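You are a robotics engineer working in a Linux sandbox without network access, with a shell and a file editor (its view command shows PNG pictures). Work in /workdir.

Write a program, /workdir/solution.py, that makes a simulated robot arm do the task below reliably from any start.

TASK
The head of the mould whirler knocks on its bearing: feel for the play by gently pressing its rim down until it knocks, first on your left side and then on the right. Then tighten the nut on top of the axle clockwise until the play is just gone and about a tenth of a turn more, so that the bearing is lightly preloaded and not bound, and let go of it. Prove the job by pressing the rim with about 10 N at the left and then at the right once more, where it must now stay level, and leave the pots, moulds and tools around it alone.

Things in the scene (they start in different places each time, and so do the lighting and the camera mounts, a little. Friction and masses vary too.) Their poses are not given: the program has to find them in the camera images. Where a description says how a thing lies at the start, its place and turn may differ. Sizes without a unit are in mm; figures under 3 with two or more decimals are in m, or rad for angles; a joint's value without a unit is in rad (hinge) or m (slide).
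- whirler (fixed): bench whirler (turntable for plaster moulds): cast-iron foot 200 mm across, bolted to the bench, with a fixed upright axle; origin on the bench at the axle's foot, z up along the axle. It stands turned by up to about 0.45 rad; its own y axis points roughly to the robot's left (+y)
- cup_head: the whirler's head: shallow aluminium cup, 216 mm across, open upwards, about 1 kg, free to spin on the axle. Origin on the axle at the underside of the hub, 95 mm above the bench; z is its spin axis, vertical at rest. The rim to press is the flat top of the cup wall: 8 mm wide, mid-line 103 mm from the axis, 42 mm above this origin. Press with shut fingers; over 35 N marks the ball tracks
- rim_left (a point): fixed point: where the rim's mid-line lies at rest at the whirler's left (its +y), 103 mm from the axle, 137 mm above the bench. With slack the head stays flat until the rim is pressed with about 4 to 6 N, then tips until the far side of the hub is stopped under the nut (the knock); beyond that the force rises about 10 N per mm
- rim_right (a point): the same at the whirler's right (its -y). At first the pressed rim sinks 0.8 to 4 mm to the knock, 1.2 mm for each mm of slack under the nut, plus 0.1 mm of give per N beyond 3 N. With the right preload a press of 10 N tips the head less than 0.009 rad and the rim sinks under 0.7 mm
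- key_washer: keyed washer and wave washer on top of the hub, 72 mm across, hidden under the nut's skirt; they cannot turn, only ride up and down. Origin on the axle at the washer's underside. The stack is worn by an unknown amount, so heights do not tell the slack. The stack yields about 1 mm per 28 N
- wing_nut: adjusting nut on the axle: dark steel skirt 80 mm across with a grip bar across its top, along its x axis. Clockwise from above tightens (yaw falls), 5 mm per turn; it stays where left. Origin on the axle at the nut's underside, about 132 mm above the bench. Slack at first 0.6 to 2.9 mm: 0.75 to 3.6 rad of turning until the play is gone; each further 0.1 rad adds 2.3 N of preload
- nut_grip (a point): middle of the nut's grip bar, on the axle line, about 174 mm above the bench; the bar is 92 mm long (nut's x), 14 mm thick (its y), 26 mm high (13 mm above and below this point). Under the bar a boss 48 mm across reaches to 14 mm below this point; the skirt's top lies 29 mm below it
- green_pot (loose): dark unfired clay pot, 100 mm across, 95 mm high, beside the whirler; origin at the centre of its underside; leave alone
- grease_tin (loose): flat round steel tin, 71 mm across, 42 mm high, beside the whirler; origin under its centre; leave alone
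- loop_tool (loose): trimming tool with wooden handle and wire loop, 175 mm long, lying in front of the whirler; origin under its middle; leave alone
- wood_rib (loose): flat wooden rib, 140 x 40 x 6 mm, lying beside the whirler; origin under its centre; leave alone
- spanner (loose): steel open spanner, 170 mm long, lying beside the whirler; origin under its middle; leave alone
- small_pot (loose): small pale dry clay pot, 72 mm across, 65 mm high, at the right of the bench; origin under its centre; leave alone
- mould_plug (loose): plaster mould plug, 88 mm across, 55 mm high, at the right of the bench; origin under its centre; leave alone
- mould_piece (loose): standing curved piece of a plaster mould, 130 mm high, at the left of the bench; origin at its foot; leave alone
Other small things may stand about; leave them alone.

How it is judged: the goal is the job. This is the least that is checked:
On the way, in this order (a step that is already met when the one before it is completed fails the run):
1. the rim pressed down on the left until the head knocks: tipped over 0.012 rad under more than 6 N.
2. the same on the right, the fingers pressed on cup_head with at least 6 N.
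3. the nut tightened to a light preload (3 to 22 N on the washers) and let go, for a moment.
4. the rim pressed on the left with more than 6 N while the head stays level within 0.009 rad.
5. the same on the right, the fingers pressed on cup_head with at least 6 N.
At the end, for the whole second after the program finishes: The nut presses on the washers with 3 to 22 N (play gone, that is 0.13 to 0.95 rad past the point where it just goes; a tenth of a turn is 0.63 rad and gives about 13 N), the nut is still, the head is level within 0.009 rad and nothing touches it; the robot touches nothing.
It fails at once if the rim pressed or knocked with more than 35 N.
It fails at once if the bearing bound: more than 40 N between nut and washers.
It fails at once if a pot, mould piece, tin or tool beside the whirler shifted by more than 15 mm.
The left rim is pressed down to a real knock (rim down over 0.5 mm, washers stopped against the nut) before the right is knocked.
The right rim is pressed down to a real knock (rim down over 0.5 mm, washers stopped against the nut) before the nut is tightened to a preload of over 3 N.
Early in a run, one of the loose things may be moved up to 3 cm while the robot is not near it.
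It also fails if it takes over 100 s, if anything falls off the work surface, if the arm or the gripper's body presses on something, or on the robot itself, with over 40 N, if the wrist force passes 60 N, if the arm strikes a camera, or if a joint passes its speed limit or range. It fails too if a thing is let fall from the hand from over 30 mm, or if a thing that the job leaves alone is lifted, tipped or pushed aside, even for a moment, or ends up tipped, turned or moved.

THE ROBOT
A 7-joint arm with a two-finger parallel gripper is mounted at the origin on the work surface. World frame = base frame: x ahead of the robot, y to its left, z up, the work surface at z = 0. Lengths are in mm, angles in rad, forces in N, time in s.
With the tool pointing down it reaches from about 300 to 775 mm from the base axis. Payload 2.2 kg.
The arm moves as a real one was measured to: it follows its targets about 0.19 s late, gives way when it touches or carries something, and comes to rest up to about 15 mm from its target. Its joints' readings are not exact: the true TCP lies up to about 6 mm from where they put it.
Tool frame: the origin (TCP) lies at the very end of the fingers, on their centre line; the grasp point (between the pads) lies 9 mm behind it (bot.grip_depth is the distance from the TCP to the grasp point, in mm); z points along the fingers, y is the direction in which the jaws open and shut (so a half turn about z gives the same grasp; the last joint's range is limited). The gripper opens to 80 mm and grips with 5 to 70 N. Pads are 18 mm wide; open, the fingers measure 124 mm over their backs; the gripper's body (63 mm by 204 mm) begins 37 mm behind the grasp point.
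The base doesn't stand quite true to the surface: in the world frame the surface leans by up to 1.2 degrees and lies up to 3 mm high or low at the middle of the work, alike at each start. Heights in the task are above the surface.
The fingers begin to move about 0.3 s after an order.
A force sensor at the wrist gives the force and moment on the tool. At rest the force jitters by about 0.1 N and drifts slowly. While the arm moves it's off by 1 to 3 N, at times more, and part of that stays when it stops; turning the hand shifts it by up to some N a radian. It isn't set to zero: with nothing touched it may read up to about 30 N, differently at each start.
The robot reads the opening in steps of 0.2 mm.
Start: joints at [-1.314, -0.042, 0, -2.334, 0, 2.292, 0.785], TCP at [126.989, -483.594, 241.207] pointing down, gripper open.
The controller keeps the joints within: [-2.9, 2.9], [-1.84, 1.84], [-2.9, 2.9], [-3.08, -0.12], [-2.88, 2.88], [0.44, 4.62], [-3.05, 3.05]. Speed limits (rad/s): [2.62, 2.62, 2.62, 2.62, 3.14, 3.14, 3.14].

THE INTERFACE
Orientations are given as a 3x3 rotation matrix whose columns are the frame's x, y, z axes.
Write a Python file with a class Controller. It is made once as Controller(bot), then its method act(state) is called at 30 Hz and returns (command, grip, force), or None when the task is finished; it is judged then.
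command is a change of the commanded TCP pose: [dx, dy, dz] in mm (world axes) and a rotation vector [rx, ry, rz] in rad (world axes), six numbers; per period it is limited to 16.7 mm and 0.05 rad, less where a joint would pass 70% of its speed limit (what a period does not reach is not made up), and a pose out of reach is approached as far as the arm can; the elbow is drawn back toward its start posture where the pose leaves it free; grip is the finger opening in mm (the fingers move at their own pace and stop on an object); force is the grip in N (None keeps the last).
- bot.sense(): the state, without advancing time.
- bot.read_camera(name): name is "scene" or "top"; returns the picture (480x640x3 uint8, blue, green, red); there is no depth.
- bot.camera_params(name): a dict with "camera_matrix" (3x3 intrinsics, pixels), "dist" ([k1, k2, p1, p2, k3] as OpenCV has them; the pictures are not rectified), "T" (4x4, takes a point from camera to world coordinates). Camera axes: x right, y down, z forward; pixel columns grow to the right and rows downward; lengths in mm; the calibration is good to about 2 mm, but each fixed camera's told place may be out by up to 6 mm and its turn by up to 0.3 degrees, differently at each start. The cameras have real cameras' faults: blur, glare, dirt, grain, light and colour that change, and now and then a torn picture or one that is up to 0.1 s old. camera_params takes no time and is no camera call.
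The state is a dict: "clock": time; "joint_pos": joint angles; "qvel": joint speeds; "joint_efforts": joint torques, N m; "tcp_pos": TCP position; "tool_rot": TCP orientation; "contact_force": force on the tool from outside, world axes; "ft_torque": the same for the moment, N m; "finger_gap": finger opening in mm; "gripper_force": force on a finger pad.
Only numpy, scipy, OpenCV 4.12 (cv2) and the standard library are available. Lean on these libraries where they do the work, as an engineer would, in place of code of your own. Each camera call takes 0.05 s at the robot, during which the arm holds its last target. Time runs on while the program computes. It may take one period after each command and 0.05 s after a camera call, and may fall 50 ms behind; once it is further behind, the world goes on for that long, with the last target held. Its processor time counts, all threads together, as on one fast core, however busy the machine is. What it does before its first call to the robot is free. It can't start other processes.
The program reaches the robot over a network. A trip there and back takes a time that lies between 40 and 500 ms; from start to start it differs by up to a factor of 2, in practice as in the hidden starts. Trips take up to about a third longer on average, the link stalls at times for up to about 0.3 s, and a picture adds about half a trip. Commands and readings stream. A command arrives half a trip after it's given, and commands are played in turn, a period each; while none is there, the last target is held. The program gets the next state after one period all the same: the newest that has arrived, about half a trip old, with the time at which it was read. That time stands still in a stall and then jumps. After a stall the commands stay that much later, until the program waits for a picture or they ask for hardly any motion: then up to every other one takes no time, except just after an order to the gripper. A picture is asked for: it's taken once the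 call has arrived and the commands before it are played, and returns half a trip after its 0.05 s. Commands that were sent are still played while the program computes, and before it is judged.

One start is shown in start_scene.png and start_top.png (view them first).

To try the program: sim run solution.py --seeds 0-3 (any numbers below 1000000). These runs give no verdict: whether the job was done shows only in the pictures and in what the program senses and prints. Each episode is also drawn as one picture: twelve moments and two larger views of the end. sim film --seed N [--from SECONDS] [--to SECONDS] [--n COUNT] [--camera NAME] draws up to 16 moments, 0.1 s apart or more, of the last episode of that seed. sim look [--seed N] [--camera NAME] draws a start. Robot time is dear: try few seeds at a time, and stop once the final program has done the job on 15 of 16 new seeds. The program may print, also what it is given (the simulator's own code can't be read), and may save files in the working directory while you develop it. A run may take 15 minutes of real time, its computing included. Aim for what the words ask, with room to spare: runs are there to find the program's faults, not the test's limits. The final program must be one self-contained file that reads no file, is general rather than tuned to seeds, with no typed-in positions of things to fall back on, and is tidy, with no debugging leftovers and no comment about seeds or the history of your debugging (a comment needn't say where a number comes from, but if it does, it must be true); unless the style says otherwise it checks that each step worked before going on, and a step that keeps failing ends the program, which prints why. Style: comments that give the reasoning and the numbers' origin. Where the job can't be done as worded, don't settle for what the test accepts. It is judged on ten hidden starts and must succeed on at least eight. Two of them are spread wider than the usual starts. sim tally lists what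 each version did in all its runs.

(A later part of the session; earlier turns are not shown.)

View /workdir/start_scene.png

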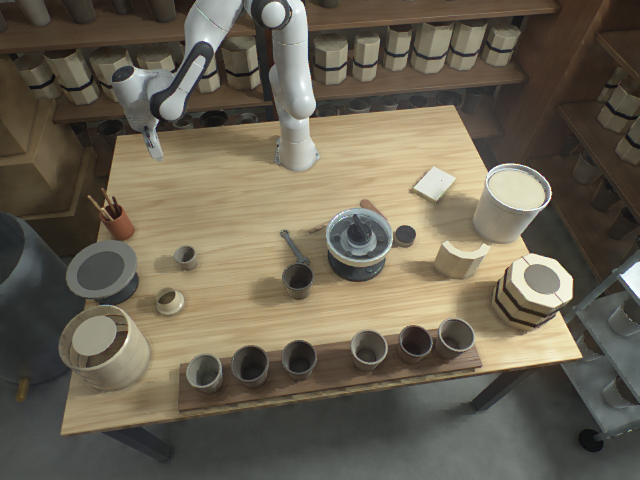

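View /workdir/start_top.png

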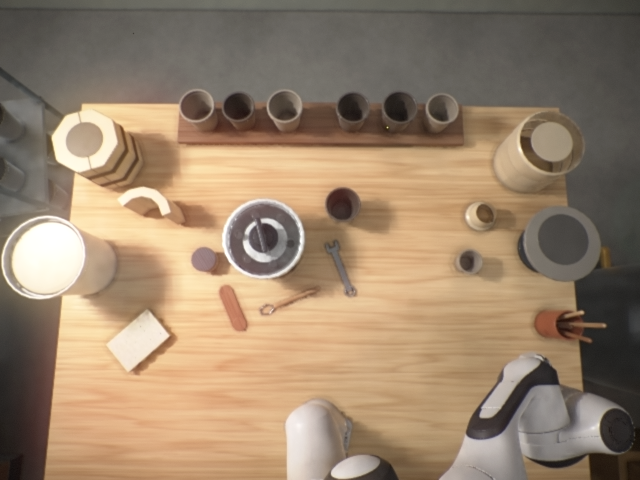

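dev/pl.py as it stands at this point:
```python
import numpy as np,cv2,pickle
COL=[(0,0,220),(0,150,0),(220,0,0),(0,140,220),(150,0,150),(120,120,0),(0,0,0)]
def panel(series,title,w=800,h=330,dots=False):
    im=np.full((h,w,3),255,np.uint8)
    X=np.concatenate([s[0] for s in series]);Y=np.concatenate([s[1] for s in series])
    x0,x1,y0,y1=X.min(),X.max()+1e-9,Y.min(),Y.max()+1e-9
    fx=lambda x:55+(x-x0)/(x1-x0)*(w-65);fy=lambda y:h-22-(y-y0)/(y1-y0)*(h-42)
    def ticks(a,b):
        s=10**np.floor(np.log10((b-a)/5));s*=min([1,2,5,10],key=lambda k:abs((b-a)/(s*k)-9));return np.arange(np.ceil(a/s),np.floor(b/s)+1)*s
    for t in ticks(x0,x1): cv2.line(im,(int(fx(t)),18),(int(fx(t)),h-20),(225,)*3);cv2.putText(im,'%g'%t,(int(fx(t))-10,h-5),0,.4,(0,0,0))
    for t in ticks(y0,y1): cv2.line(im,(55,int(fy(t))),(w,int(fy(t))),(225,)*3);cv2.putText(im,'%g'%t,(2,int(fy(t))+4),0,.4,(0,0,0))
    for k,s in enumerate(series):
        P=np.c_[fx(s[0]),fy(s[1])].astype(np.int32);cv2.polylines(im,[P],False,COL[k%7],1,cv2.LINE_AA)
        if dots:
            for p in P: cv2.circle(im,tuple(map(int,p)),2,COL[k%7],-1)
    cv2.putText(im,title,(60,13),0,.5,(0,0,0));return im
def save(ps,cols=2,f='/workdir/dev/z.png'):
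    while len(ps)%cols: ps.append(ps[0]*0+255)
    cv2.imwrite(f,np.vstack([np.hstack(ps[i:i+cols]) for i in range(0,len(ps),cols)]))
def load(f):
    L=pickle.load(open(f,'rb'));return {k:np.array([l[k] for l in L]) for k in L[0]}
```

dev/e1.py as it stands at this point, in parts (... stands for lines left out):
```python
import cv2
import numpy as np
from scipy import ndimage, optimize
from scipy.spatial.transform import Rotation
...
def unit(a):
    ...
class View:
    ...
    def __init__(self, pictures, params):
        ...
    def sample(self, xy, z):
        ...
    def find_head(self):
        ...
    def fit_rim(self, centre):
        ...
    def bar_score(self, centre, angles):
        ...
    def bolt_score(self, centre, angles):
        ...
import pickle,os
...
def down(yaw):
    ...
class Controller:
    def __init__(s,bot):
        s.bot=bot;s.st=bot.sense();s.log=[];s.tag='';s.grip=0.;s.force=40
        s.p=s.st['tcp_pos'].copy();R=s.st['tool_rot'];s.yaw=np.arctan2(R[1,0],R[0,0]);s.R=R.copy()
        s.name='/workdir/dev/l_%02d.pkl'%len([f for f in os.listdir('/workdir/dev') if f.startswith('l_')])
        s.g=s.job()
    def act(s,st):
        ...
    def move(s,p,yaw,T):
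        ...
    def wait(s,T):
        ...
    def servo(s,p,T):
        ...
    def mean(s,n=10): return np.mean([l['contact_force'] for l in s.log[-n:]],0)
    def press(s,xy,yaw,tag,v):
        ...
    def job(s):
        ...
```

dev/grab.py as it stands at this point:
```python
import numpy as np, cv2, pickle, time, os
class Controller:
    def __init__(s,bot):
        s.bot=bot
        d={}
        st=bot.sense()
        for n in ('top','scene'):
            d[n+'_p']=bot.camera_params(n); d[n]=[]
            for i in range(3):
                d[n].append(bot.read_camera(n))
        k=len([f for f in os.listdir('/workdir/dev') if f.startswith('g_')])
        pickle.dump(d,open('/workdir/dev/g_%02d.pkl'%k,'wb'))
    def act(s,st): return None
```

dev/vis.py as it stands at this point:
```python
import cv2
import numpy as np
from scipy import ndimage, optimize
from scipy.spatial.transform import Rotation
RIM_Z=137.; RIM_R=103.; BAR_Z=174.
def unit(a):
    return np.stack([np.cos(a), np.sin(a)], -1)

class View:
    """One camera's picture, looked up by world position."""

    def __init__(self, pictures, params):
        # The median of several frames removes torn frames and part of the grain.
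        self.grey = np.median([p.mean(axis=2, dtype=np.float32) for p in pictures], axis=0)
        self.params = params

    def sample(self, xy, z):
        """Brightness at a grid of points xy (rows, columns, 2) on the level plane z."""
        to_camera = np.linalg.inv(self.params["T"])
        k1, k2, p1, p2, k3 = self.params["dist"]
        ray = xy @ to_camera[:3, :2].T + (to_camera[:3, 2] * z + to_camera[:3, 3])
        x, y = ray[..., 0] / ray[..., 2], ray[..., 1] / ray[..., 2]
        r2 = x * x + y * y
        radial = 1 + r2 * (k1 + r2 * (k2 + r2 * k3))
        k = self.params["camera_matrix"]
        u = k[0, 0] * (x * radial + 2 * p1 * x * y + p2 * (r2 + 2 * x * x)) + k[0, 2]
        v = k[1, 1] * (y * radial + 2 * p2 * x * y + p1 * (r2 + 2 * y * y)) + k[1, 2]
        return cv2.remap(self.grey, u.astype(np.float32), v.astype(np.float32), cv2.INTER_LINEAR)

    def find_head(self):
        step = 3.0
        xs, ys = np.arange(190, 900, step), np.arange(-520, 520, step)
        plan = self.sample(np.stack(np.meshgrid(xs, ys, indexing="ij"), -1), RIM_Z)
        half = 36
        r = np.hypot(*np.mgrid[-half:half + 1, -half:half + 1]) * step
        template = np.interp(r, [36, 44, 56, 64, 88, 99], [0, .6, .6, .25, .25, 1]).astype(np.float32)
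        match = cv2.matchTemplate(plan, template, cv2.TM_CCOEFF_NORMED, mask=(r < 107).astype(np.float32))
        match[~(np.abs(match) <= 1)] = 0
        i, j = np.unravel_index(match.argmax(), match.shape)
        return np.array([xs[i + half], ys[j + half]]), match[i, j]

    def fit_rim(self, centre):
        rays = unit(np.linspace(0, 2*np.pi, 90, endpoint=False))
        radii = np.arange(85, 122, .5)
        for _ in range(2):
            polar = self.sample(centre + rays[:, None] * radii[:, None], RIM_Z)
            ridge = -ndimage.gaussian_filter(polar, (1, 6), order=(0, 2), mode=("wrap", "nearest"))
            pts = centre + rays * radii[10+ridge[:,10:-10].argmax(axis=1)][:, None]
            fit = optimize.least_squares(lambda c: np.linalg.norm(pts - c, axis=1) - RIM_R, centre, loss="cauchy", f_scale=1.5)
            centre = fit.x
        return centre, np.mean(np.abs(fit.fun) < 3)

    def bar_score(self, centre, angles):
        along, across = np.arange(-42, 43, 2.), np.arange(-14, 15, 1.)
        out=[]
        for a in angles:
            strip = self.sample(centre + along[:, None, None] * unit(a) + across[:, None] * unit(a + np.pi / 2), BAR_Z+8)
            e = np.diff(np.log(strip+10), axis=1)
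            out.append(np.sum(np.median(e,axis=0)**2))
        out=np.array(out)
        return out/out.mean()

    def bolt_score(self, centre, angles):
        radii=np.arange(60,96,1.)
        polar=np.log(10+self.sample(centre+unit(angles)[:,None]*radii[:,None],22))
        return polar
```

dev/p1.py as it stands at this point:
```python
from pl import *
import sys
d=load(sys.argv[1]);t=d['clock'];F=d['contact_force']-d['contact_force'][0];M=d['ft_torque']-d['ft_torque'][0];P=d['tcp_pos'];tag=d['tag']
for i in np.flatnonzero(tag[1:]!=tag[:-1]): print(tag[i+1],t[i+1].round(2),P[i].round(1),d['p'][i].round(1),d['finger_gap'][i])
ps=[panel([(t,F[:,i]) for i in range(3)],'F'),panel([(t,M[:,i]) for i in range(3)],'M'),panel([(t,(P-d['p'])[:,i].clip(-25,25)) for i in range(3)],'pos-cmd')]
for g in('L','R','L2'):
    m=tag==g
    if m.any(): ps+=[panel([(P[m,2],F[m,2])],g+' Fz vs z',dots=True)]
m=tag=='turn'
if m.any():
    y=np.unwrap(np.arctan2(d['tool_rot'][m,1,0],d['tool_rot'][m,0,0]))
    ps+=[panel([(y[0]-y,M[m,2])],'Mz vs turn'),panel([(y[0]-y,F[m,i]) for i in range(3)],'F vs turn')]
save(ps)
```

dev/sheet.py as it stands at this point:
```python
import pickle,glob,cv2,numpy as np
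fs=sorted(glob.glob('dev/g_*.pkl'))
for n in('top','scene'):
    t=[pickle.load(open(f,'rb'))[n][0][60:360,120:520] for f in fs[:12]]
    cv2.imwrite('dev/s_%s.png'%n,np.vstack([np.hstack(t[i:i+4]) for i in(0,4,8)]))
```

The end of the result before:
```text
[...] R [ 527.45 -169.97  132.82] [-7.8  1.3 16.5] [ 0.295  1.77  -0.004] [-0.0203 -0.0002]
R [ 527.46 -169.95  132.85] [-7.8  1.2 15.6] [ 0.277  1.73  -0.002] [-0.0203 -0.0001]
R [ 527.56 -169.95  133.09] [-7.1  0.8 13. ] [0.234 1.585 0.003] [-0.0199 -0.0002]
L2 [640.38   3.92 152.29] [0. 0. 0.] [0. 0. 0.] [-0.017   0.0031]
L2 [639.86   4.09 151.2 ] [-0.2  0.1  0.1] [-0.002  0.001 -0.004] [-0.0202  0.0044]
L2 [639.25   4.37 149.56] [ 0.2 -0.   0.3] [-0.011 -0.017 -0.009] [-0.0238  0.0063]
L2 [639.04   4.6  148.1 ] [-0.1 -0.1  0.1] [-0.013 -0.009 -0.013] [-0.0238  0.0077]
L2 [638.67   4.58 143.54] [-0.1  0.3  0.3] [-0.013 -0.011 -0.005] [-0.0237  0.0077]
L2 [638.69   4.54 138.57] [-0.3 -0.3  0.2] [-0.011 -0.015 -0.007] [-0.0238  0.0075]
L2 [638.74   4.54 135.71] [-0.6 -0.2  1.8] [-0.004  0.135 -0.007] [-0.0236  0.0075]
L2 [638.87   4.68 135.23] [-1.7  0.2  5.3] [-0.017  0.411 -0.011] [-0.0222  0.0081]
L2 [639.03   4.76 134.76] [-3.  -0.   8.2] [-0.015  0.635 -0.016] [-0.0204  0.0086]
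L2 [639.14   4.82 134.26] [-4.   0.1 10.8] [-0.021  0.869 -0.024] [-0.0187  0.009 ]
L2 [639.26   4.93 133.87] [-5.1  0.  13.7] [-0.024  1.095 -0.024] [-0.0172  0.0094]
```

```bash
cd /workdir; cat > solution.py <<'E'
"""Take the play out of the mould whirler's bearing."""
from collections import deque

import cv2
import numpy as np
from scipy import ndimage, optimize
from scipy.spatial.transform import Rotation

DT = 1 / 30
RIM_R, RIM_Z = 103.0, 137.0
BAR_Z, BAR_TOP, BAR_THICKNESS = 174.0, 187.0, 14.0
LEAD = 5 / (2 * np.pi)
SINK_PER_RAD = 1.2 * LEAD
ARM_LAG = 0.19
TRAVEL_Z = BAR_TOP + 28
PRESS_FORCE = 10.5


class Failure(Exception):
    """A step did not work."""


def unit(angle):
    return np.stack([np.cos(angle), np.sin(angle)], -1)


def wrap(angle, period=2 * np.pi):
    return (angle + period / 2) % period - period / 2


def pointing_down(yaw):
    c, s = np.cos(yaw), np.sin(yaw)
    return np.array([[c, s, 0], [s, -c, 0], [0, 0, -1.0]])


#VIEW

class Controller:
    def __init__(self, bot):
        self.bot = bot
        self.state = bot.sense()
        self.goal = self.state["tcp_pos"].copy()
        rot = self.state["tool_rot"]
        self.yaw = np.arctan2(rot[1, 0], rot[0, 0])
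        self.trim, self.lean = np.zeros(3), np.zeros(3)
        self.sent_pos, self.sent_rot = self.goal.copy(), rot.copy()
        self.opening, self.squeeze = 0.0, 30.0
        self.recent = deque([self.state], maxlen=30)
        self.stale = 0
        self.delay = ARM_LAG + 0.15
        self.tag = ''
        self.steps = self.job()

    def act(self, state):
        self.stale = 0 if state["clock"] > self.state["clock"] else self.stale + 1
        self.state = state
        if not self.stale:
            self.recent.append(state)
        try:
            next(self.steps)
        except StopIteration:
            return None
        pos = self.goal + self.trim
        rot = Rotation.from_rotvec(self.lean).as_matrix() @ pointing_down(self.yaw)
        command = np.r_[pos - self.sent_pos, Rotation.from_matrix(rot @ self.sent_rot.T).as_rotvec()]
        self.sent_pos, self.sent_rot = pos, rot
        return command, self.opening, self.squeeze

    def mean(self, key, count=8):
        return np.mean([s[key] for s in list(self.recent)[-count:]], axis=0)

    @property
    def dt(self):
        return 0.0 if self.stale > 1 else DT

    @property
    def true_yaw(self):
        rot = self.state["tool_rot"]
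        return self.yaw + wrap(np.arctan2(rot[1, 0], rot[0, 0]) - self.yaw)

    def wait(self, seconds):
        while seconds > 0:
            seconds -= self.dt
            yield

    def glide(self, goal, yaw=None, speed=260.0):
        start, start_yaw = self.goal.copy(), self.yaw
        yaw = start_yaw if yaw is None else yaw
        count = int(max(0.35 + np.linalg.norm(goal - start) / speed, abs(yaw - start_yaw) / 0.9) / DT) + 1
        for share in (1 - np.cos(np.linspace(0, np.pi, count + 1)[1:])) / 2:
            self.goal = start + share * (goal - start)
            self.yaw = start_yaw + share * (yaw - start_yaw)
            yield

    def correct(self, axes=2):
        gain = 0.55 / self.delay * self.dt
        self.trim[:axes] += gain * np.clip(self.goal - self.state["tcp_pos"], -10, 10)[:axes]
        self.lean = np.clip(self.lean + gain * np.cross(self.state["tool_rot"][:, 2], [0, 0, -1]), -0.08, 0.08)

    def correcting(self, motion, axes=2):
        for _ in motion:
            self.correct(axes)
            yield

    def travel(self, xy, yaw):
        self.tag = 'mv'
        yield from self.glide(np.r_[xy, TRAVEL_Z], yaw)
        yield from self.wait(self.delay)

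    def rise(self):
        self.tag = 'up'
        yield from self.glide(np.r_[self.goal[:2], TRAVEL_Z], speed=160)

    def yield_sideways(self, force):
        self.trim[:2] += 0.35 / self.delay * self.dt * np.clip(force[:2], -8, 8)

    def look(self):
        angles = np.radians(np.arange(-90, 90))
        C=[];S=0
        for n in('top','scene'):
            v=View([self.bot.read_camera(n) for _ in range(3)],self.bot.camera_params(n));c=v.fit_rim(v.find_head()[0])[0];C.append(c);S=S+v.bar_score(c,angles)
        ang=np.arange(-75,76)*.0125;rad=np.arange(66,90,1.)
        p=np.log(10+v.sample(c+unit(ang)[:,None]*rad[:,None],22))
        blob=-ndimage.gaussian_filter(p,(6,2),order=(2,0),mode='nearest')[:,5:16].mean(1)*(np.abs(ang)<.7)
        self.axle=.6*C[0]+.4*C[1];self.bar=angles[S.argmax()];self.turn=ang[blob.argmax()]
        print(C,self.bar,self.turn)

    def press(self, side, tag):
        xy = self.axle + side * RIM_R * unit(self.turn + np.pi / 2)
        yield from self.travel(xy, self.turn + np.pi / 2)
        self.tag='dn'
        yield from self.correcting(self.glide(np.r_[xy, RIM_Z + 14], speed=80))
        yield from self.correcting(self.wait(self.delay + 0.2))
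        zero = self.mean("contact_force")
        self.tag=tag
        curve = []
        while True:
            force = self.mean("contact_force", 2) - zero
            curve.append((self.state["tcp_pos"][2], force[2]))
            if force[2] > PRESS_FORCE - 0.5:
                break
            if self.state["tcp_pos"][2] < RIM_Z - 18:
                raise Failure("missed")
            if force[2] > 1.5:
                self.yield_sideways(force)
            else:
                self.correct()
            self.goal[2] -= self.dt * min(12, 2 + (PRESS_FORCE - force[2]) / self.delay)
            yield
        yield from self.wait(0.5)
        yield from self.rise()

    def turn_nut(self, angle, yaw):
        self.opening = 50.0
        yield from self.travel(self.axle, yaw)
        self.tag='dn'
        yield from self.correcting(self.glide(np.r_[self.axle, BAR_Z - 2], speed=60))
        yield from self.correcting(self.wait(self.delay))
        yield from self.correcting(self.wait(1), 3)
        zero = self.mean("contact_force")
        self.tag='grip'
        self.opening = 0.0
        while self.state["finger_gap"] > 16:
            yield
        for _ in self.wait(1):
            self.yield_sideways(self.mean("contact_force", 2) - zero)
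            yield
        self.tag='turn'
        y0=self.yaw
        while self.yaw > y0 - angle:
            self.yaw -= 0.4 * self.dt
            self.goal[2] -= 0.4 * self.dt * LEAD
            self.yield_sideways(self.mean("contact_force", 2) - zero - self.shift(y0))
            yield
        yield from self.wait(0.6)
        self.tag='rel'
        self.opening = 50.0
        while self.state["finger_gap"] < 40:
            yield
        yield from self.rise()
        self.opening = 0.0

    def shift(self,y0):
        d=unit(self.true_yaw)-unit(y0);b=self.b
        return np.r_[d[0]*b[0]-d[1]*b[1],d[1]*b[0]+d[0]*b[1],0]

    def job(self):
        self.look()
        f0=self.state['contact_force'];y0=self.yaw
        yield from self.glide(np.r_[380,-330,290],-0.3,speed=330)
        yield from self.press(1,'L')
        f1=self.mean('contact_force',3);y1=self.yaw
        b=((f1[0]-f0[0])+1j*(f1[1]-f0[1]))/(np.exp(1j*y1)-np.exp(1j*y0));self.b=[b.real,b.imag]
        yield from self.press(-1,'R')
        yield from self.turn_nut(1.6,self.bar+np.pi)
        yield from self.press(1,'L2')
        yield from self.turn_nut(1.8,self.bar+np.pi-1.6)
        yield from self.press(1,'L3')
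        yield from self.press(-1,'R3')
E
cat > dev/hook.py <<'E'

import pickle,os
_C=Controller
class Controller(_C):
    def __init__(s,bot):
        s._log=[];s._name='/workdir/dev/l_%02d.pkl'%len([f for f in os.listdir('/workdir/dev') if f.startswith('l_')])
        print(s._name);super().__init__(bot)
    def act(s,st):
        r=super().act(st)
        import inspect
        g=s.steps;names=[]
        while g is not None and hasattr(g,'gi_code'): names.append(g.gi_code.co_name);g=g.gi_yieldfrom
        s._log.append(dict(st,tag=getattr(s,'tag','/'.join(names[1:])),p=s.sent_pos.copy(),yaw=s.yaw))
        if r is None or len(s._log)%450==0: pickle.dump(s._log,open(s._name,'wb'))
        return r
E
python3 - <<'E'
s=open('solution.py').read();v=open('dev/vis.py').read();v=v[v.index('class View'):]
open('dev/e2.py','w').write(s.replace('#VIEW',v)+open('dev/hook.py').read())
E
sim run dev/e2.py --seeds 0
cat > dev/p1.py <<'E'
from pl import *
import sys
d=load(sys.argv[1]);t=d['clock'];F=d['contact_force']-d['contact_force'][0];M=d['ft_torque']-d['ft_torque'][0];P=d['tcp_pos'];tag=d['tag']
for i in np.flatnonzero(tag[1:]!=tag[:-1]): print(tag[i+1],t[i+1].round(2),P[i].round(1),d['p'][i].round(1),d['finger_gap'][i].round(1),d['tool_rot'][i][:2,2].round(3),d['joint_pos'][i][[0,2,6]].round(2))
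ps=[panel([(t,F[:,i]) for i in range(3)],'F'),panel([(t,M[:,i]) for i in range(3)],'M')]
for gs in(('L','L2','L3'),('R','R3')):
    ps+=[panel([(P[m,2],F[m,2]-F[m,2][:8].mean()) for m in [(tag==g)&(P[:,2]<144) for g in gs] if m.any()],str(gs),dots=True)]
m=tag=='turn'
y=np.unwrap(np.arctan2(d['tool_rot'][:,1,0],d['tool_rot'][:,0,0]))
ps+=[panel([(y[m][0]-y[m],M[m,2])],'Mz vs turn'),panel([(y[m][0]-y[m],F[m,i]) for i in range(3)],'F vs turn')]
ps+=[panel([(y[m][0]-y[m],P[m,i]-P[m,i][0]) for i in range(3)],'P vs turn')]
m=(P[:,2]>190)
ps+=[panel([(y[m],F[m,i]) for i in range(2)]+[(y[m],M[m,i]*10) for i in range(3)],'free F,10M vs yaw')]
save(ps)
E
python3 dev/p1.py dev/l_01.pkl
```

View /workdir/dev/z.png

```text
seed 0: ran (71.57 s, 0.1 s of it while the program computed)
  peaks (forces smoothed over 0.04 s; joint_speed as a share of its limit): {'wrist_N': 15.73, 'joint_speed': 0.39}
  printed:
    /workdir/dev/l_01.pkl
    [array([586.68052428, -82.62689026]), array([578.01480999, -82.53144179])] -0.5759586531581288 -0.48750000000000004
seed 0 drawn, picture: /workdir/pics/film_16_0.png
1 run
mv 2.61 [ 339.1 -355.4  275.8] [ 380. -330.  290.] 2.3 [-0.002 -0.02 ] [-1.02  0.21  0.46]
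dn 4.96 [626.2  11.2 212.3] [631.5   8.4 215. ] 0.4 [0.013 0.017] [-0.32  0.36 -0.17]
L 6.71 [633.1   8.7 150.1] [639.6  10.8 151. ] 0.4 [-0.005  0.002] [-0.15  0.18 -0.21]
up 10.71 [632.1   9.8 131.4] [631.8  10.6 111.1] 0.4 [0.011 0.002] [-0.03  0.05 -0.25]
mv 11.71 [635.6   8.3 168.8] [631.8  10.6 215. ] 0.4 [ 0.025 -0.   ] [-0.03  0.04 -0.26]
dn 13.24 [ 537.6 -175.3  211.1] [ 535.3 -171.4  215. ] 0.4 [-0.009 -0.001] [-0.24 -0.08 -0.61]
R 14.98 [ 531.  -172.4  150.7] [ 540.  -174.2  151. ] 0.4 [0.001 0.001] [-0.26 -0.05 -0.62]
up 18.64 [ 535.6 -175.2  133.1] [ 538.4 -175.   115.3] 0.4 [0.005 0.006] [-0.29 -0.02 -0.62]
mv 19.62 [ 542.6 -174.9  178.6] [ 538.4 -175.   215. ] 0.4 [0.026 0.003] [-0.3  -0.02 -0.62]
dn 21.68 [582.4 -83.5 212.8] [586.6 -84.  215. ] 50.0 [0.025 0.011] [-0.29  0.15 -1.88]
grip 24.33 [587.2 -83.7 173.2] [590.5 -84.2 171.8] 50.0 [ 0.006 -0.007] [-0.2   0.06 -1.89]
turn 26.51 [585.6 -88.  172.2] [587.2 -85.3 171.8] 13.7 [ 0.002 -0.017] [-0.18  0.03 -1.89]
rel 31.54 [589.1 -87.5 171. ] [594.2 -85.6 170.5] 13.7 [ 0.017 -0.021] [-0.06 -0.09 -0.36]
up 32.51 [589.2 -87.  171. ] [594.2 -85.6 170.5] 36.1 [ 0.017 -0.021] [-0.06 -0.09 -0.34]
mv 33.14 [589.4 -85.8 171. ] [594.2 -85.6 214.8] 50.0 [ 0.018 -0.018] [-0.07 -0.08 -0.34]
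dn 34.27 [625.8 -11.1 215.7] [642.4   5.4 214.8] 11.0 [ 0.044 -0.002] [-0.03  0.01 -0.29]
L2 36.01 [630.1   7.8 150.8] [635.5   9.1 150.8] 0.4 [-0.036 -0.002] [-0.    0.02 -0.28]
up 40.04 [628.6   8.9 133.3] [631.8  10.5 110.6] 0.4 [ 0.005 -0.001] [-0.    0.02 -0.28]
mv 41.08 [635.5   8.7 179. ] [631.8  10.5 214.8] 0.4 [ 0.022 -0.002] [ 0.    0.02 -0.28]
dn 42.21 [587.3 -85.2 211.1] [583.6 -80.5 214.8] 49.8 [-0.01  -0.019] [-0.09 -0.06 -0.31]
grip 44.76 [582.4 -82.1 172.4] [591.4 -82.4 171.4] 50.0 [0.005 0.003] [-0.11 -0.03 -0.33]
turn 46.74 [590.2 -85.8 171.5] [591.7 -83.5 171.4] 13.7 [0.018 0.004] [-0.13 -0.02 -0.33]
rel 51.98 [590.7 -92.6 170.2] [594.7 -87.4 169.9] 13.7 [ 0.014 -0.005] [-0.06 -0.09  1.43]
up 52.81 [591.1 -88.7 169.6] [594.7 -87.4 169.9] 37.8 [ 0.013 -0.003] [-0.06 -0.09  1.44]
mv 53.44 [593.6 -88.7 172.8] [594.7 -87.4 214.4] 50.0 [0.017 0.002] [-0.08 -0.07  1.45]
dn 55.98 [638.7   3.3 212.7] [643.    3.6 214.4] 0.4 [0.028 0.019] [-0.16  0.17 -0.23]
L3 57.7 [631.5   9.1 150.1] [633.8   8.1 150.4] 0.4 [-0.016 -0.   ] [-0.07  0.09 -0.25]
up 61.34 [629.    7.8 134.5] [631.6  10.3 114.5] 0.4 [ 0.002 -0.002] [-0.03  0.04 -0.26]
mv 62.33 [635.3   8.2 173.7] [631.6  10.3 214.4] 0.4 [ 0.024 -0.002] [-0.02  0.04 -0.26]
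dn 63.88 [ 537.1 -175.8  210.5] [ 535.1 -171.7  214.4] 0.4 [-0.01  -0.002] [-0.23 -0.09 -0.61]
R3 65.57 [ 531.2 -172.4  150.1] [ 540.1 -174.2  150.4] 0.4 [0.001 0.001] [-0.26 -0.05 -0.62]
up 69.18 [ 536.  -173.6  136. ] [ 538.9 -175.   116.7] 0.4 [0.004 0.007] [-0.29 -0.02 -0.62]
```

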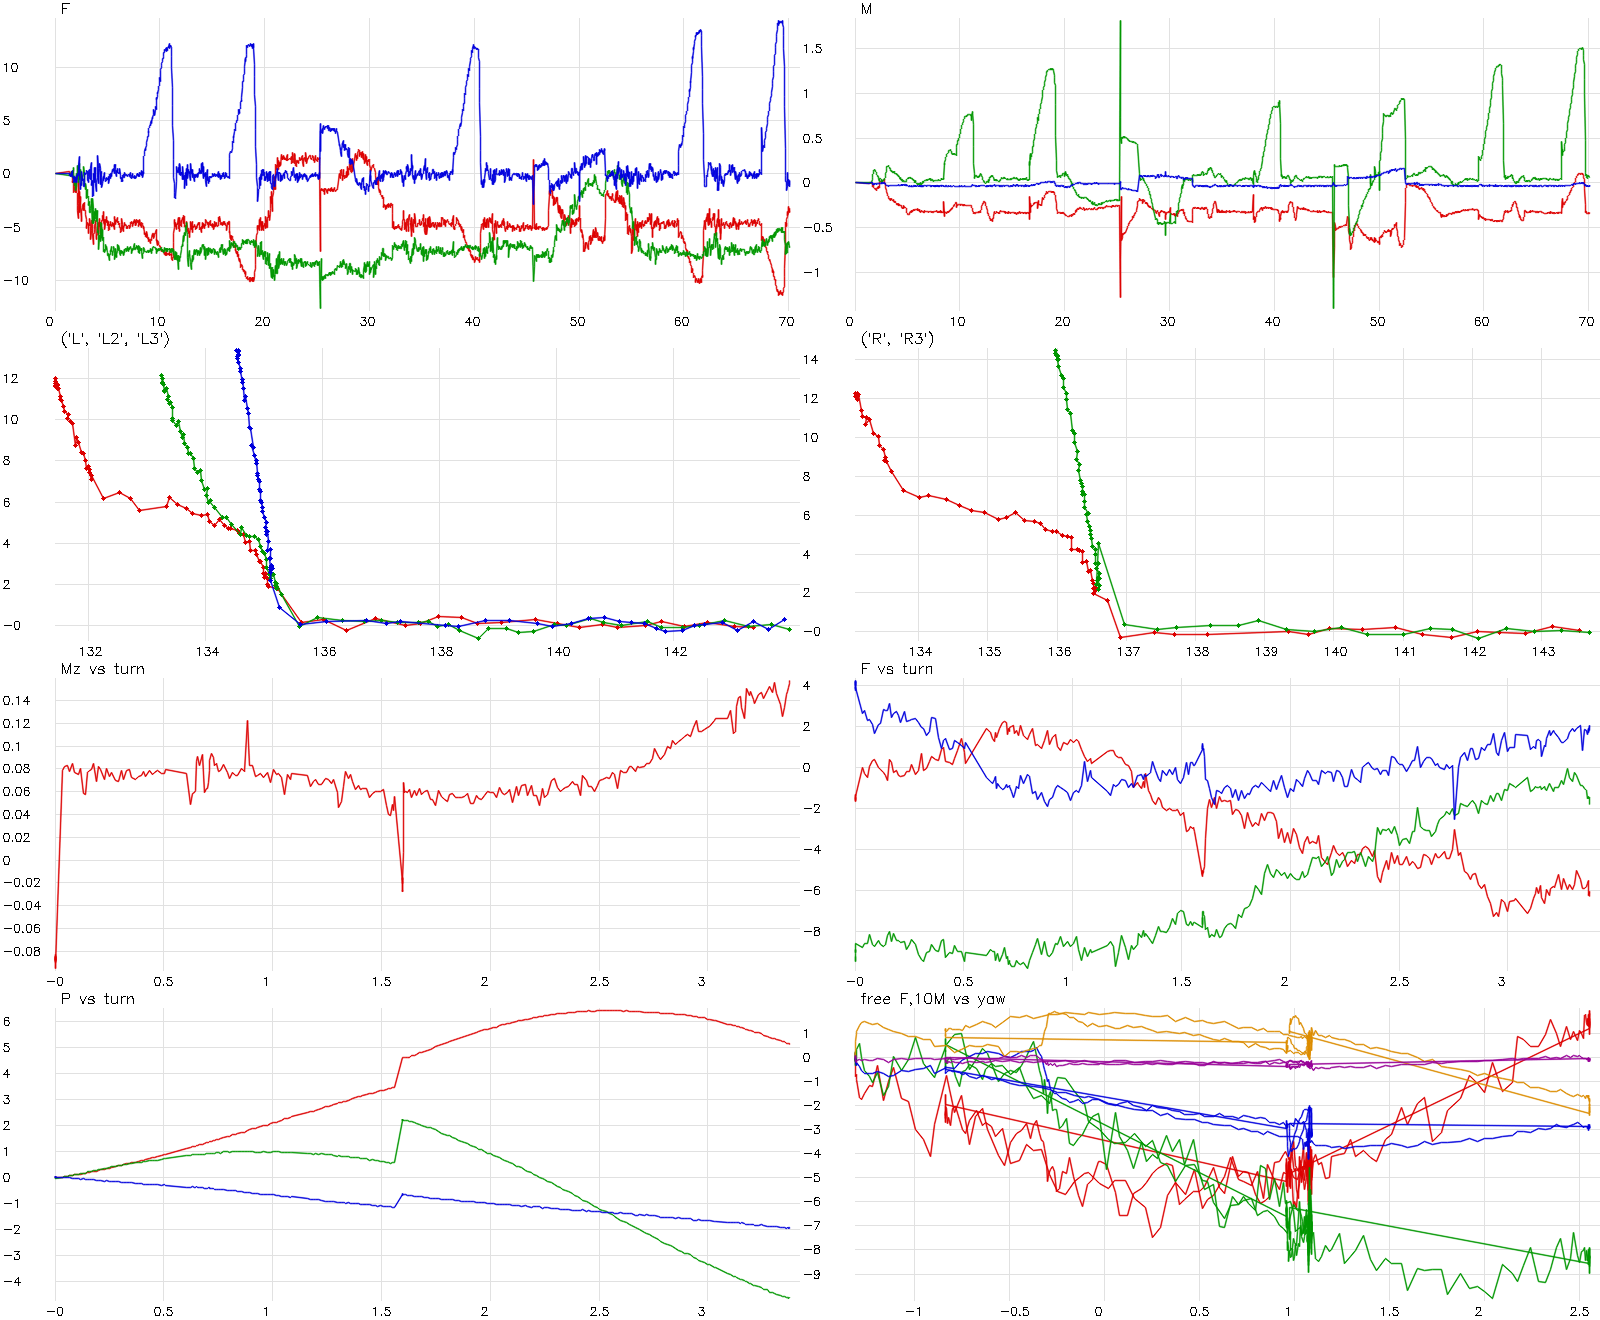

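```bash
cd /workdir; cat > solution.py <<'E'
"""Take the play out of the mould whirler's bearing.

1. Find the head, the turn of the foot and the nut's bar in the two cameras.
2. Press the rim to the knock, left then right. How far it sinks gives the slack.
3. Turn the nut through that slack and about a tenth of a turn more.
4. Press left and right again with 10 N; if the rim still sinks, tighten and prove again.

Units are mm, rad, N and s. Motions are generators that yield once per control period.
"""
from collections import deque

import cv2
import numpy as np
from scipy import ndimage, optimize
from scipy.spatial.transform import Rotation

DT = 1 / 30
ARM_LAG = 0.19                  # from the robot's description

# The whirler, from the task's description.
RIM_R, RIM_Z = 103.0, 137.0
BAR_Z, BAR_TOP, BAR_THICKNESS = 174.0, 187.0, 14.0
LEAD = 5 / (2 * np.pi)          # mm the nut goes down per rad
SINK_PER_RAD = 1.2 * LEAD       # mm the rim sinks per rad of play
# Just short of a tenth of a turn (0.63), towards the middle of the allowed 0.13 to 0.95.
PRELOAD_TURN = 0.58

# The head of the foot's front bolt, measured in the scene camera's pictures.
BOLT_R, BOLT_Z = 76.0, 22.0

TRAVEL_Z = BAR_TOP + 28         # clears the bar even with the arm 15 mm low
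WRIST_RANGE = 2.8               # used of the last joint's +-3.05
OPEN = 50.0                     # leaves 18 mm each side of the bar for camera and arm error

# The sink of a press is counted from TOUCH_FORCE, where the head is still flat (it tips at
# 4 to 6 N), to PROOF_FORCE, where it is past the knock.
TOUCH_FORCE, PROOF_FORCE = 2.5, 10.0
KNOCK_FORCE = 12.0              # twice the tipping force, a third of what marks the tracks
GIVE = 0.13                     # mm per N past the knock, measured (the task's 0.1 plus contact)
# Sink with the play just gone: the task's 0.1 mm per N beyond 3 N, plus about 0.2 mm that
# the arm's readings showed on top of it.
SINK_WITHOUT_PLAY = 0.9
SINK_WHEN_LEVEL = 0.7           # the task's limit for the proof


class Failure(Exception):
    """A step did not work."""


def unit(angle):
    return np.stack([np.cos(angle), np.sin(angle)], -1)


def wrap(angle, period=2 * np.pi):
    return (angle + period / 2) % period - period / 2


def pointing_down(yaw):
    """Tool orientation with the fingers down and the jaws opening square to `yaw`."""
    c, s = np.cos(yaw), np.sin(yaw)
    return np.array([[c, s, 0], [s, -c, 0], [0, 0, -1.0]])


def clear_peak(angles, score, what):
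    """The angle of the best score, provided nothing over 0.3 rad away comes near it."""
    best = score.argmax()
    rivals = score[np.abs(wrap(angles - angles[best], np.pi)) > 0.3]
    if score[best] < 1.5 * rivals.max():
        raise Failure(f"{what} does not stand out in the pictures")
    return angles[best]


class View:
    """One camera's picture, looked up by world position."""

    def __init__(self, pictures, params):
        # The median of several frames drops a torn one and part of the grain.
        self.grey = np.median([p.mean(axis=2, dtype=np.float32) for p in pictures], axis=0)
        self.params = params

    def sample(self, xy, z):
        """Brightness at a grid of points xy (rows, columns, 2) on the level plane z."""
        to_camera = np.linalg.inv(self.params["T"])
        points = np.c_[xy.reshape(-1, 2), np.full(xy.size // 2, z)]
        pixels, _ = cv2.projectPoints(points, cv2.Rodrigues(to_camera[:3, :3])[0], to_camera[:3, 3],
                                      self.params["camera_matrix"], self.params["dist"])
        return cv2.remap(self.grey, pixels.reshape(xy.shape).astype(np.float32), None, cv2.INTER_LINEAR)

    def find_head(self):
        """The head's centre to a few mm, searched over the bench in front of the arm."""
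        step, half = 4.0, 27
        grid = np.stack(np.meshgrid(np.arange(190, 900, step), np.arange(-560, 560, step), indexing="ij"), -1)
        # Outwards from the axle: dark nut, pale hub, dark floor, bright rim.
        radius = np.hypot(*np.mgrid[-half:half + 1, -half:half + 1]) * step
        rings = np.interp(radius, [36, 44, 56, 64, 88, 99], [0, 0.6, 0.6, 0.25, 0.25, 1])
        match = cv2.matchTemplate(self.sample(grid, RIM_Z), rings.astype(np.float32), cv2.TM_CCOEFF_NORMED,
                                  mask=(radius < RIM_R + 4).astype(np.float32))
        match[~(np.abs(match) <= 1)] = 0    # blank patches give no finite score
        row, column = np.unravel_index(match.argmax(), match.shape)
        if match[row, column] < 0.5:        # the head scored 0.7 to 0.9 in trial pictures
            raise Failure("the whirler's head is not to be seen")
        return self.fit_rim(grid[row + half, column + half])

    def fit_rim(self, centre):
        """Refine the centre with a robust circle fit to the bright ridge of the rim."""
        rays = unit(np.linspace(0, 2 * np.pi, 90, endpoint=False))
        radii = RIM_R + np.arange(-18, 18.5, 0.5)
        for _ in range(2):
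            polar = self.sample(centre + rays[:, None] * radii[:, None], RIM_Z)
            ridge = -ndimage.gaussian_filter(polar, (1, 6), order=(0, 2), mode=("wrap", "nearest"))
            points = centre + rays * radii[10:-10][ridge[:, 10:-10].argmax(axis=1), None]
            centre = optimize.least_squares(lambda c: np.linalg.norm(points - c, axis=1) - RIM_R,
                                            centre, loss="cauchy", f_scale=1.5).x
        return centre

    def bar_score(self, centre, angles):
        """Strength of straight edges through the centre; the median along them ignores rings."""
        along, across = np.arange(-42, 43, 3.0), np.arange(-14, 15, 1.5)
        scores = []
        for angle in angles:
            strip = centre + along[:, None, None] * unit(angle) + across[:, None] * unit(angle + np.pi / 2)
            edges = np.diff(np.log(10 + self.sample(strip, BAR_TOP - 5)), axis=1)
            scores.append(np.sum(np.median(edges, axis=0) ** 2))
        return np.array(scores) / np.mean(scores)

    def bolt_score(self, centre, angles):
        """Strength of a pale spot on the bolt circle of the dark foot."""
        radii = BOLT_R + np.arange(-10, 14)
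        polar = np.log(10 + self.sample(centre + unit(angles)[:, None] * radii[:, None], BOLT_Z))
        spot = -ndimage.gaussian_filter(polar, (6, 2), order=(2, 0), mode="nearest")
        return spot[:, 5:16].mean(axis=1)


class Arm:
    """Motions of a soft, late arm that holds the tool pointing down."""

    def __init__(self, state):
        self.state = state
        self.recent = deque([state], maxlen=15)
        self.stale = 0                      # periods since a new reading came
        self.delay = ARM_LAG                # from a command to its effect in the readings
        self.goal = np.array(state["tcp_pos"], float)
        self.yaw = np.arctan2(state["tool_rot"][1][0], state["tool_rot"][0][0])
        # Added to the goal to make up for the arm's coming to rest beside its target.
        self.trim, self.lean = np.zeros(3), np.zeros(3)
        self.sent = self.goal.copy(), np.array(state["tool_rot"])
        self.opening = 0.0
        self.aloft = []                     # (yaw, force x, force y) with nothing touched

    def update(self, state):
        self.stale = 0 if state["clock"] > self.state["clock"] else self.stale + 1
        self.state = state
        if not self.stale:
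            self.recent.append(state)
            if self.pos[2] > BAR_TOP + 15:
                self.aloft.append((self.true_yaw, *state["contact_force"][:2]))

    def command(self):
        pos = self.goal + self.trim
        rot = Rotation.from_rotvec(self.lean).as_matrix() @ pointing_down(self.yaw)
        (last_pos, last_rot), self.sent = self.sent, (pos, rot)
        change = np.r_[pos - last_pos, Rotation.from_matrix(rot @ last_rot.T).as_rotvec()]
        return change, self.opening, 30.0   # 30 N on 18 mm pads holds twice the nut's 0.2 N m

    @property
    def dt(self):
        """The time step for feedback: zero while the link stalls, so nothing runs on blind."""
        return DT if self.stale < 2 else 0.0

    @property
    def pos(self):
        return self.state["tcp_pos"]

    @property
    def true_yaw(self):
        rot = self.state["tool_rot"]
        return self.yaw + wrap(np.arctan2(rot[1][0], rot[0][0]) - self.yaw)

    def mean(self, key, count=8):
        return np.mean([s[key] for s in list(self.recent)[-count:]], axis=0)

    def force_reader(self):
        """Zero the force sensor here; returns a function that gives the contact force.

        Part of the sensor's offset turns with the hand. That part is fitted to the readings
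        taken aloft, with the level forces written as complex numbers.
        """
        yaws, fx, fy = np.transpose(self.aloft)
        turning = np.polyfit(np.exp(1j * yaws), fx + 1j * fy, 1)[0]
        zero, zero_yaw = self.mean("contact_force"), self.true_yaw

        def force():
            shift = turning * (np.exp(1j * self.true_yaw) - np.exp(1j * zero_yaw))
            return self.state["contact_force"] - zero - [shift.real, shift.imag, 0]
        return force

    def wait(self, seconds):
        while seconds > 0:
            seconds -= self.dt
            yield

    def until(self, done, seconds, complaint):
        for _ in self.wait(seconds):
            if done():
                return
            yield
        raise Failure(complaint)

    def glide(self, goal, yaw=None, speed=260.0):
        """A smooth straight move. Its peak turning rate, 1.4 rad/s, is within a period's limit."""
        start, start_yaw = self.goal.copy(), self.yaw
        yaw = start_yaw if yaw is None else yaw
        seconds = max(0.35 + np.linalg.norm(goal - start) / speed, abs(yaw - start_yaw) / 0.9)
        for share in (1 - np.cos(np.linspace(0, np.pi, int(seconds / DT) + 2)[1:])) / 2:
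            self.goal = start + share * (goal - start)
            self.yaw = start_yaw + share * (yaw - start_yaw)
            yield

    def correct(self, axes=2):
        """Integrate away the error of tilt and of the first `axes` coordinates.

        Gain times delay is 0.5, a third of where a delayed integrator turns unstable.
        """
        gain = 0.5 / self.delay * self.dt
        self.trim[:axes] += gain * np.clip(self.goal - self.pos, -10, 10)[:axes]
        tilt = np.cross(self.state["tool_rot"][:, 2], [0, 0, -1])
        self.lean = np.clip(self.lean + gain * tilt, -0.06, 0.06)

    def comply(self, force, axes):
        """Give way to a contact force, against the arm's measured 1.6 N/mm sideways."""
        self.trim[:axes] += 0.35 / self.delay * self.dt * np.clip(force, -8, 8)[:axes]

    def travel(self, xy, yaw):
        yield from self.glide(np.r_[xy, TRAVEL_Z], yaw)
        yield from self.wait(self.delay)
        yield from self.until(
            lambda: np.linalg.norm(self.goal - self.pos) < 30 and np.ptp(
                [s["tcp_pos"] for s in list(self.recent)[-4:]], axis=0).max() < 1.5,
            3, "the arm did not arrive over the whirler")

    def lower(self, z, settle, axes):
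        """Go straight down through what should be free air, then settle on the goal."""
        force = self.force_reader()
        for motion, corrected in ((self.glide(np.r_[self.goal[:2], z], speed=70), 2),
                                  (self.wait(self.delay), 2), (self.wait(settle), axes)):
            for _ in motion:
                if force()[2] > 8:
                    raise Failure("the fingers met something on the way down")
                self.correct(corrected)
                yield

    def rise(self):
        self.goal[2] += self.trim[2]
        self.trim[2] = 0.0
        yield from self.glide(np.r_[self.goal[:2], TRAVEL_Z], speed=140)
        yield from self.until(lambda: self.pos[2] > BAR_TOP + 8, 3, "the hand did not come clear")


class Controller:
    def __init__(self, bot):
        self.bot = bot
        self.arm = Arm(bot.sense())
        self.axle = None                    # xy of the axle
        self.heading = None                 # direction of the whirler's x axis
        self.bar = None                     # direction of the nut's bar
        self.rim_heights = {}               # per side, as the arm reads them
        self.steps = self.run()

    def act(self, state):
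        self.arm.update(state)
        try:
            next(self.steps)
        except StopIteration:
            return None
        return self.arm.command()

    def run(self):
        try:
            yield from self.job()
        except Failure as failure:
            print(f"Gave up: {failure}")
            yield from self.withdraw()
        yield from self.arm.wait(0.5)

    def job(self):
        yield from self.attempt(self.look)
        yield from self.swing_over()
        sinks = []
        for side in ("left", "right"):
            sinks.append((yield from self.attempt(self.knock, side)))
        for _ in range(3):
            play = (np.mean(sinks) - SINK_WITHOUT_PLAY) / SINK_PER_RAD
            yield from self.tighten(play)
            sinks = []
            for side in ("left", "right"):
                sink, _ = yield from self.attempt(self.press, side, PROOF_FORCE)
                print(f"Proof on the {side}: the rim sinks {sink:.2f} mm")
                sinks.append(sink)
                if sink > SINK_WHEN_LEVEL:
                    break
            else:
                print("Done: the play is gone and the head stays level")
                return
            sinks = sinks[-1:]
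        raise Failure("the rim still sinks after three tightenings")

    def attempt(self, step, *args, tries=3):
        """Run a step, and again from a safe height if it fails."""
        for left in reversed(range(tries)):
            try:
                return (yield from step(*args))
            except Failure as failure:
                if not left:
                    raise
                print(f"Trying again: {failure}")
                yield from self.withdraw()

    def withdraw(self):
        if self.arm.opening == 0 and self.arm.state["finger_gap"] > 5 and self.arm.pos[2] < BAR_TOP + 8:
            self.arm.opening = OPEN
            yield from self.arm.wait(1.2)
        yield from self.arm.glide(np.r_[self.arm.goal[:2], max(self.arm.goal[2], TRAVEL_Z)], speed=140)

    def look(self):
        began = self.bot.sense()["clock"]
        pictures = {name: [self.bot.read_camera(name) for _ in range(3)] for name in ("top", "scene")}
        # Each picture takes 0.05 s and about a trip and a half of the link.
        trip = ((self.bot.sense()["clock"] - began) / 6 - 0.05) / 1.5
        self.arm.delay = ARM_LAG + DT + np.clip(trip, 0.08, 0.5)
        top, scene = (View(shots, self.bot.camera_params(name)) for name, shots in pictures.items())

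        # Each camera is good to about 12 mm. The top one weighs more: it looks straight
        # down, so an error in height hardly shifts what it sees.
        from_top, from_scene = top.find_head(), scene.find_head()
        if np.linalg.norm(from_top - from_scene) > 30:
            raise Failure("the cameras disagree about where the whirler is")
        self.axle = 0.6 * from_top + 0.4 * from_scene

        angles = np.radians(np.arange(-90, 90, 1.5))
        score = top.bar_score(from_top, angles) + scene.bar_score(from_scene, angles)
        self.bar = clear_peak(angles, score, "the nut's bar")

        # The foot's front bolt lies on the whirler's x axis; only the scene camera sees it.
        angles = np.arange(-0.95, 0.95, 0.0125)
        possible = np.abs(angles) < 0.75
        try:
            self.heading = clear_peak(angles[possible], scene.bolt_score(from_scene, angles)[possible], "the bolt")
        except Failure as failure:
            # The bar started within 0.2 rad of the bolt in all trial pictures.
            print(f"Taking the whirler's turn from the bar: {failure}")
            self.heading = np.clip(self.bar, -0.45, 0.45)
        print(f"Axle at {self.axle.round(1)}, whirler turned {self.heading:.2f}, bar at {self.bar:.2f}")
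        yield

    def swing_over(self):
        """Leave the start high over the bench, on a course that keeps away from the base."""
        middle = (self.arm.goal[:2] + self.axle) / 2
        middle *= max(1, 480 / np.linalg.norm(middle))
        yield from self.arm.glide(np.r_[middle, TRAVEL_Z + 70], self.heading + np.pi / 4, speed=330)

    def press(self, side, peak):
        """Press the rim with `peak` N. Returns its sink and its final stiffness in N/mm."""
        arm = self.arm
        outward = self.heading + (np.pi / 2 if side == "left" else -np.pi / 2)
        # The pads' 18 mm lie across the rim, and the gripper's long body passes beside the nut.
        arm.opening = 0.0
        yield from arm.travel(self.axle + RIM_R * unit(outward), self.heading + np.pi / 2)
        yield from arm.until(lambda: arm.state["finger_gap"] < 3, 2, "the fingers did not shut")
        # Until it has been touched, the rim may be 12 mm higher than the arm expects.
        start = self.rim_heights[side] + 7 if side in self.rim_heights else RIM_Z + 14
        yield from arm.lower(start, settle=0.4, axes=2)

        force = arm.force_reader()
        curve, held = [], 0.0
        for _ in arm.wait(12):
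            load = force()
            if not arm.stale:
                curve.append((arm.pos[2], load[2]))
            if arm.pos[2] < RIM_Z - 18:
                raise Failure(f"the fingers missed the rim on the {side}")
            # Pressing makes the arm shove sideways; giving way keeps the fingers from slipping.
            if load[2] > 1.5:
                arm.comply(load, axes=2)
            else:
                arm.correct()
            # The arm gives about 0.6 N/mm downwards, so 10 mm/s is 6 N/s. Slowing near the
            # peak keeps the late arm from overshooting.
            if held or load[2] > peak - 0.7:
                held += arm.dt
                if held > 0.7:
                    break
            else:
                arm.goal[2] -= arm.dt * min(10, 1 + 0.6 * (peak - load[2]) / arm.delay)
            yield
        else:
            raise Failure(f"the force on the {side} did not build up")
        yield from arm.rise()

        heights, loads = np.transpose(curve)
        touching = np.arange(len(loads)) > np.flatnonzero(loads < 1.0).max(initial=0)
        flat = touching & (np.abs(loads - TOUCH_FORCE) < 1.0)
        stopped = touching & (loads > peak - 3)
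        if flat.sum() < 2 or stopped.sum() < 8:
            raise Failure(f"too few readings of the press on the {side}")
        self.rim_heights[side] = np.median(heights[flat])
        give = -np.polyfit(loads[stopped], heights[stopped], 1)[0]
        pressed = np.median(heights[-8:] + GIVE * (loads[-8:] - PROOF_FORCE))
        return self.rim_heights[side] - pressed, give

    def knock(self, side):
        sink, give = yield from self.press(side, KNOCK_FORCE)
        print(f"Knock on the {side}: the rim sinks {sink:.2f} mm, then gives {give:.2f} mm/N")
        # The task's 0.8 to 4 mm to the knock, with half a millimetre's allowance and more.
        if not 0.3 < sink - SINK_WITHOUT_PLAY < 5 or give > 3 * GIVE:
            raise Failure(f"the press on the {side} did not feel like a knock")
        return sink

    def tighten(self, play):
        left = play + PRELOAD_TURN
        print(f"Play {play:.2f} rad: turning the nut by {left:.2f} rad")
        while left > 0.06:
            room = yield from self.attempt(self.grip_bar, left)
            left -= yield from self.turn_nut(min(left, room))
            self.arm.opening = OPEN
            yield from self.arm.until(lambda: self.arm.state["finger_gap"] > OPEN - 10, 3, "the fingers did not open")
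            yield from self.arm.rise()

    def grip_bar(self, turn):
        """Grip the bar. Returns how far the wrist can turn it clockwise from there."""
        arm = self.arm
        # With the tool down the last joint stands at bearing + pi/4 - yaw. Of the bar's
        # grips, half a turn apart, take the nearest that allows the turn, or else the roomiest.
        neutral = np.arctan2(self.axle[1], self.axle[0]) + np.pi / 4
        grips = [yaw for yaw in self.bar + np.pi * np.arange(-2, 5) if abs(neutral - yaw) < WRIST_RANGE]
        yaw = min(grips, key=lambda y: (max(0, turn - (WRIST_RANGE - neutral + y)), abs(y - arm.yaw)))
        arm.opening = OPEN
        yield from arm.travel(self.axle, yaw)
        yield from arm.until(lambda: arm.state["finger_gap"] > OPEN - 5, 2, "the fingers did not open")
        # The touched rim tells the true height: the fingertips stop 9 mm above the boss.
        yield from arm.lower(BAR_Z - 5 + np.mean(list(self.rim_heights.values())) - RIM_Z, settle=0.8, axes=3)
        self.force = arm.force_reader()
        arm.opening = 0.0
        yield from arm.until(lambda: arm.state["finger_gap"] < BAR_THICKNESS + 3, 3, "the fingers did not close on the bar")
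        for _ in arm.wait(0.8):
            arm.comply(self.force(), axes=3)
            yield
        self.check_grip()
        return WRIST_RANGE - neutral + yaw

    def check_grip(self):
        gap = self.arm.state["finger_gap"]
        if abs(gap - BAR_THICKNESS) > 3:
            raise Failure(f"the fingers are {gap:.0f} mm apart, not on the bar")

    def turn_nut(self, angle):
        """Turn the gripped nut clockwise, following its axle by feel. Returns the angle turned."""
        arm = self.arm
        start = arm.true_yaw
        end = start - angle
        for _ in arm.wait(angle / 0.2 + 3):
            if arm.true_yaw < end + 0.02:
                break
            self.check_grip()
            # The target may pass the end by 0.05 rad: the wrist gives under the torque.
            step = arm.dt * np.clip(2 * (arm.yaw - (end - 0.05)), 0, 0.45)
            arm.yaw -= step
            arm.goal[2] -= step * LEAD
            arm.comply(self.force(), axes=3)
            yield
        else:
            raise Failure("the nut will not turn")
        yield from arm.wait(arm.delay)
        self.bar = arm.true_yaw
        return start - arm.true_yaw
E
cat > dev/firm.py <<'E'

_J=Controller.job
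def _job(s):
    yield from _J(s)
    print('job ends',s.arm.state['clock'],'delay',s.arm.delay)
    yield from s.press('right',26)
Controller.job=_job
E
sed -i "s/p=s.sent_pos.copy(),yaw=s.yaw/p=s.arm.sent[0].copy(),yaw=s.arm.yaw/" dev/hook.py
cat > dev/t3.py <<'E'
import sys;sys.path.insert(0,'.')
from solution import *
import pickle,glob,time
class B:
    def __init__(s,d): s.d=d;s.k=0
    def sense(s): return dict(clock=s.k*.21,tcp_pos=np.zeros(3),tool_rot=np.eye(3))
    def read_camera(s,n): s.k+=1;return s.d[n][s.k%3]
    def camera_params(s,n): return s.d[n+'_p']
for f in sorted(glob.glob('dev/g_*.pkl')):
    t=time.process_time();c=Controller(B(pickle.load(open(f,'rb'))));next(c.look())
print(time.process_time()-t)
E
python3 dev/t3.py; cat solution.py dev/firm.py dev/hook.py > dev/e3.py; sim run dev/e3.py --seeds 1-3
```

```text
Axle at [583.2 -82.5], whirler turned -0.50, bar at -0.55
Axle at [570.2  39. ], whirler turned 0.42, bar at 0.37
Axle at [546.2  23.3], whirler turned 0.12, bar at -0.03
Axle at [515.5  -5.9], whirler turned -0.40, bar at -0.42
Axle at [515.4  18.3], whirler turned -0.19, bar at -0.16
Axle at [603.6 -35.7], whirler turned -0.41, bar at -0.39
Axle at [ 645.6 -136.3], whirler turned -0.14, bar at -0.03
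Axle at [558.9 164.8], whirler turned -0.24, bar at -0.10
Axle at [648.2   4. ], whirler turned 0.29, bar at 0.21
Axle at [653.2 -81.9], whirler turned 0.29, bar at 0.10
Axle at [ 559.7 -139.9], whirler turned -0.34, bar at -0.24
Axle at [547.9 -39.5], whirler turned -0.44, bar at -0.31
Axle at [579.2 114.5], whirler turned -0.25, bar at -0.42
Axle at [645.5  68.8], whirler turned -0.18, bar at -0.18
0.39546044999999985
seed 1: stopped at 100.01 s: out of time (100.01 s, 0.36 s of it while the program computed)
  peaks (forces smoothed over 0.04 s; joint_speed as a share of its limit): {'wrist_N': 15.22, 'joint_speed': 0.51}
  printed:
    /workdir/dev/l_02.pkl
    Axle at [570.3  39. ], whirler turned 0.42, bar at 0.37
    Knock on the left: the rim sinks 5.34 mm, then gives 0.18 mm/N
    Knock on the right: the rim sinks 5.54 mm, then gives 0.18 mm/N
    Play 4.76 rad: turning the nut by 5.34 rad
    Proof on the left: the rim sinks 0.40 mm
    Trying again: the fingers missed the rim on the right
    Trying again: the fingers missed the rim on the right
    Proof on the right: the rim sinks 1.34 mm
    Play 0.46 rad: turning the nut by 1.04 rad
    Proof on the left: the rim sinks 0.39 mm
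seed 2: ran (91.07 s, 0.27 s of it while the program computed)
  peaks (forces smoothed over 0.04 s; joint_speed as a share of its limit): {'wrist_N': 25.96, 'joint_speed': 0.48}
  printed:
    /workdir/dev/l_02.pkl
    Axle at [603.6 -35.7], whirler turned -0.41, bar at -0.39
    Knock on the left: the rim sinks 3.71 mm, then gives 0.14 mm/N
    Knock on the right: the rim sinks 3.59 mm, then gives 0.14 mm/N
    Play 2.88 rad: turning the nut by 3.46 rad
    Proof on the left: the rim sinks 0.94 mm
    Play 0.04 rad: turning the nut by 0.62 rad
    Proof on the left: the rim sinks 0.48 mm
    Proof on the right: the rim sinks 0.70 mm
    Done: the play is gone and the head stays level
    job ends 78.3583 delay 0.3437
seed 3: ran (71.19 s, 0.17 s of it while the program computed)
  peaks (forces smoothed over 0.04 s; joint_speed as a share of its limit): {'wrist_N': 25.59, 'joint_speed': 0.4}
  printed:
    /workdir/dev/l_02.pkl
    Axle at [546.2  23.3], whirler turned 0.12, bar at -0.03
    Knock on the left: the rim sinks 3.79 mm, then gives 0.13 mm/N
    Knock on the right: the rim sinks 3.83 mm, then gives 0.13 mm/N
    Play 3.05 rad: turning the nut by 3.63 rad
    Proof on the left: the rim sinks 0.25 mm
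    Proof on the right: the rim sinks 0.46 mm
    Done: the play is gone and the head stays level
    job ends 58.475 delay 0.3501888888888889
seed 1 drawn, picture: /workdir/pics/film_19_1.png
seed 2 drawn, picture: /workdir/pics/film_19_2.png
seed 3 drawn, picture: /workdir/pics/film_19_3.png
3 run
```

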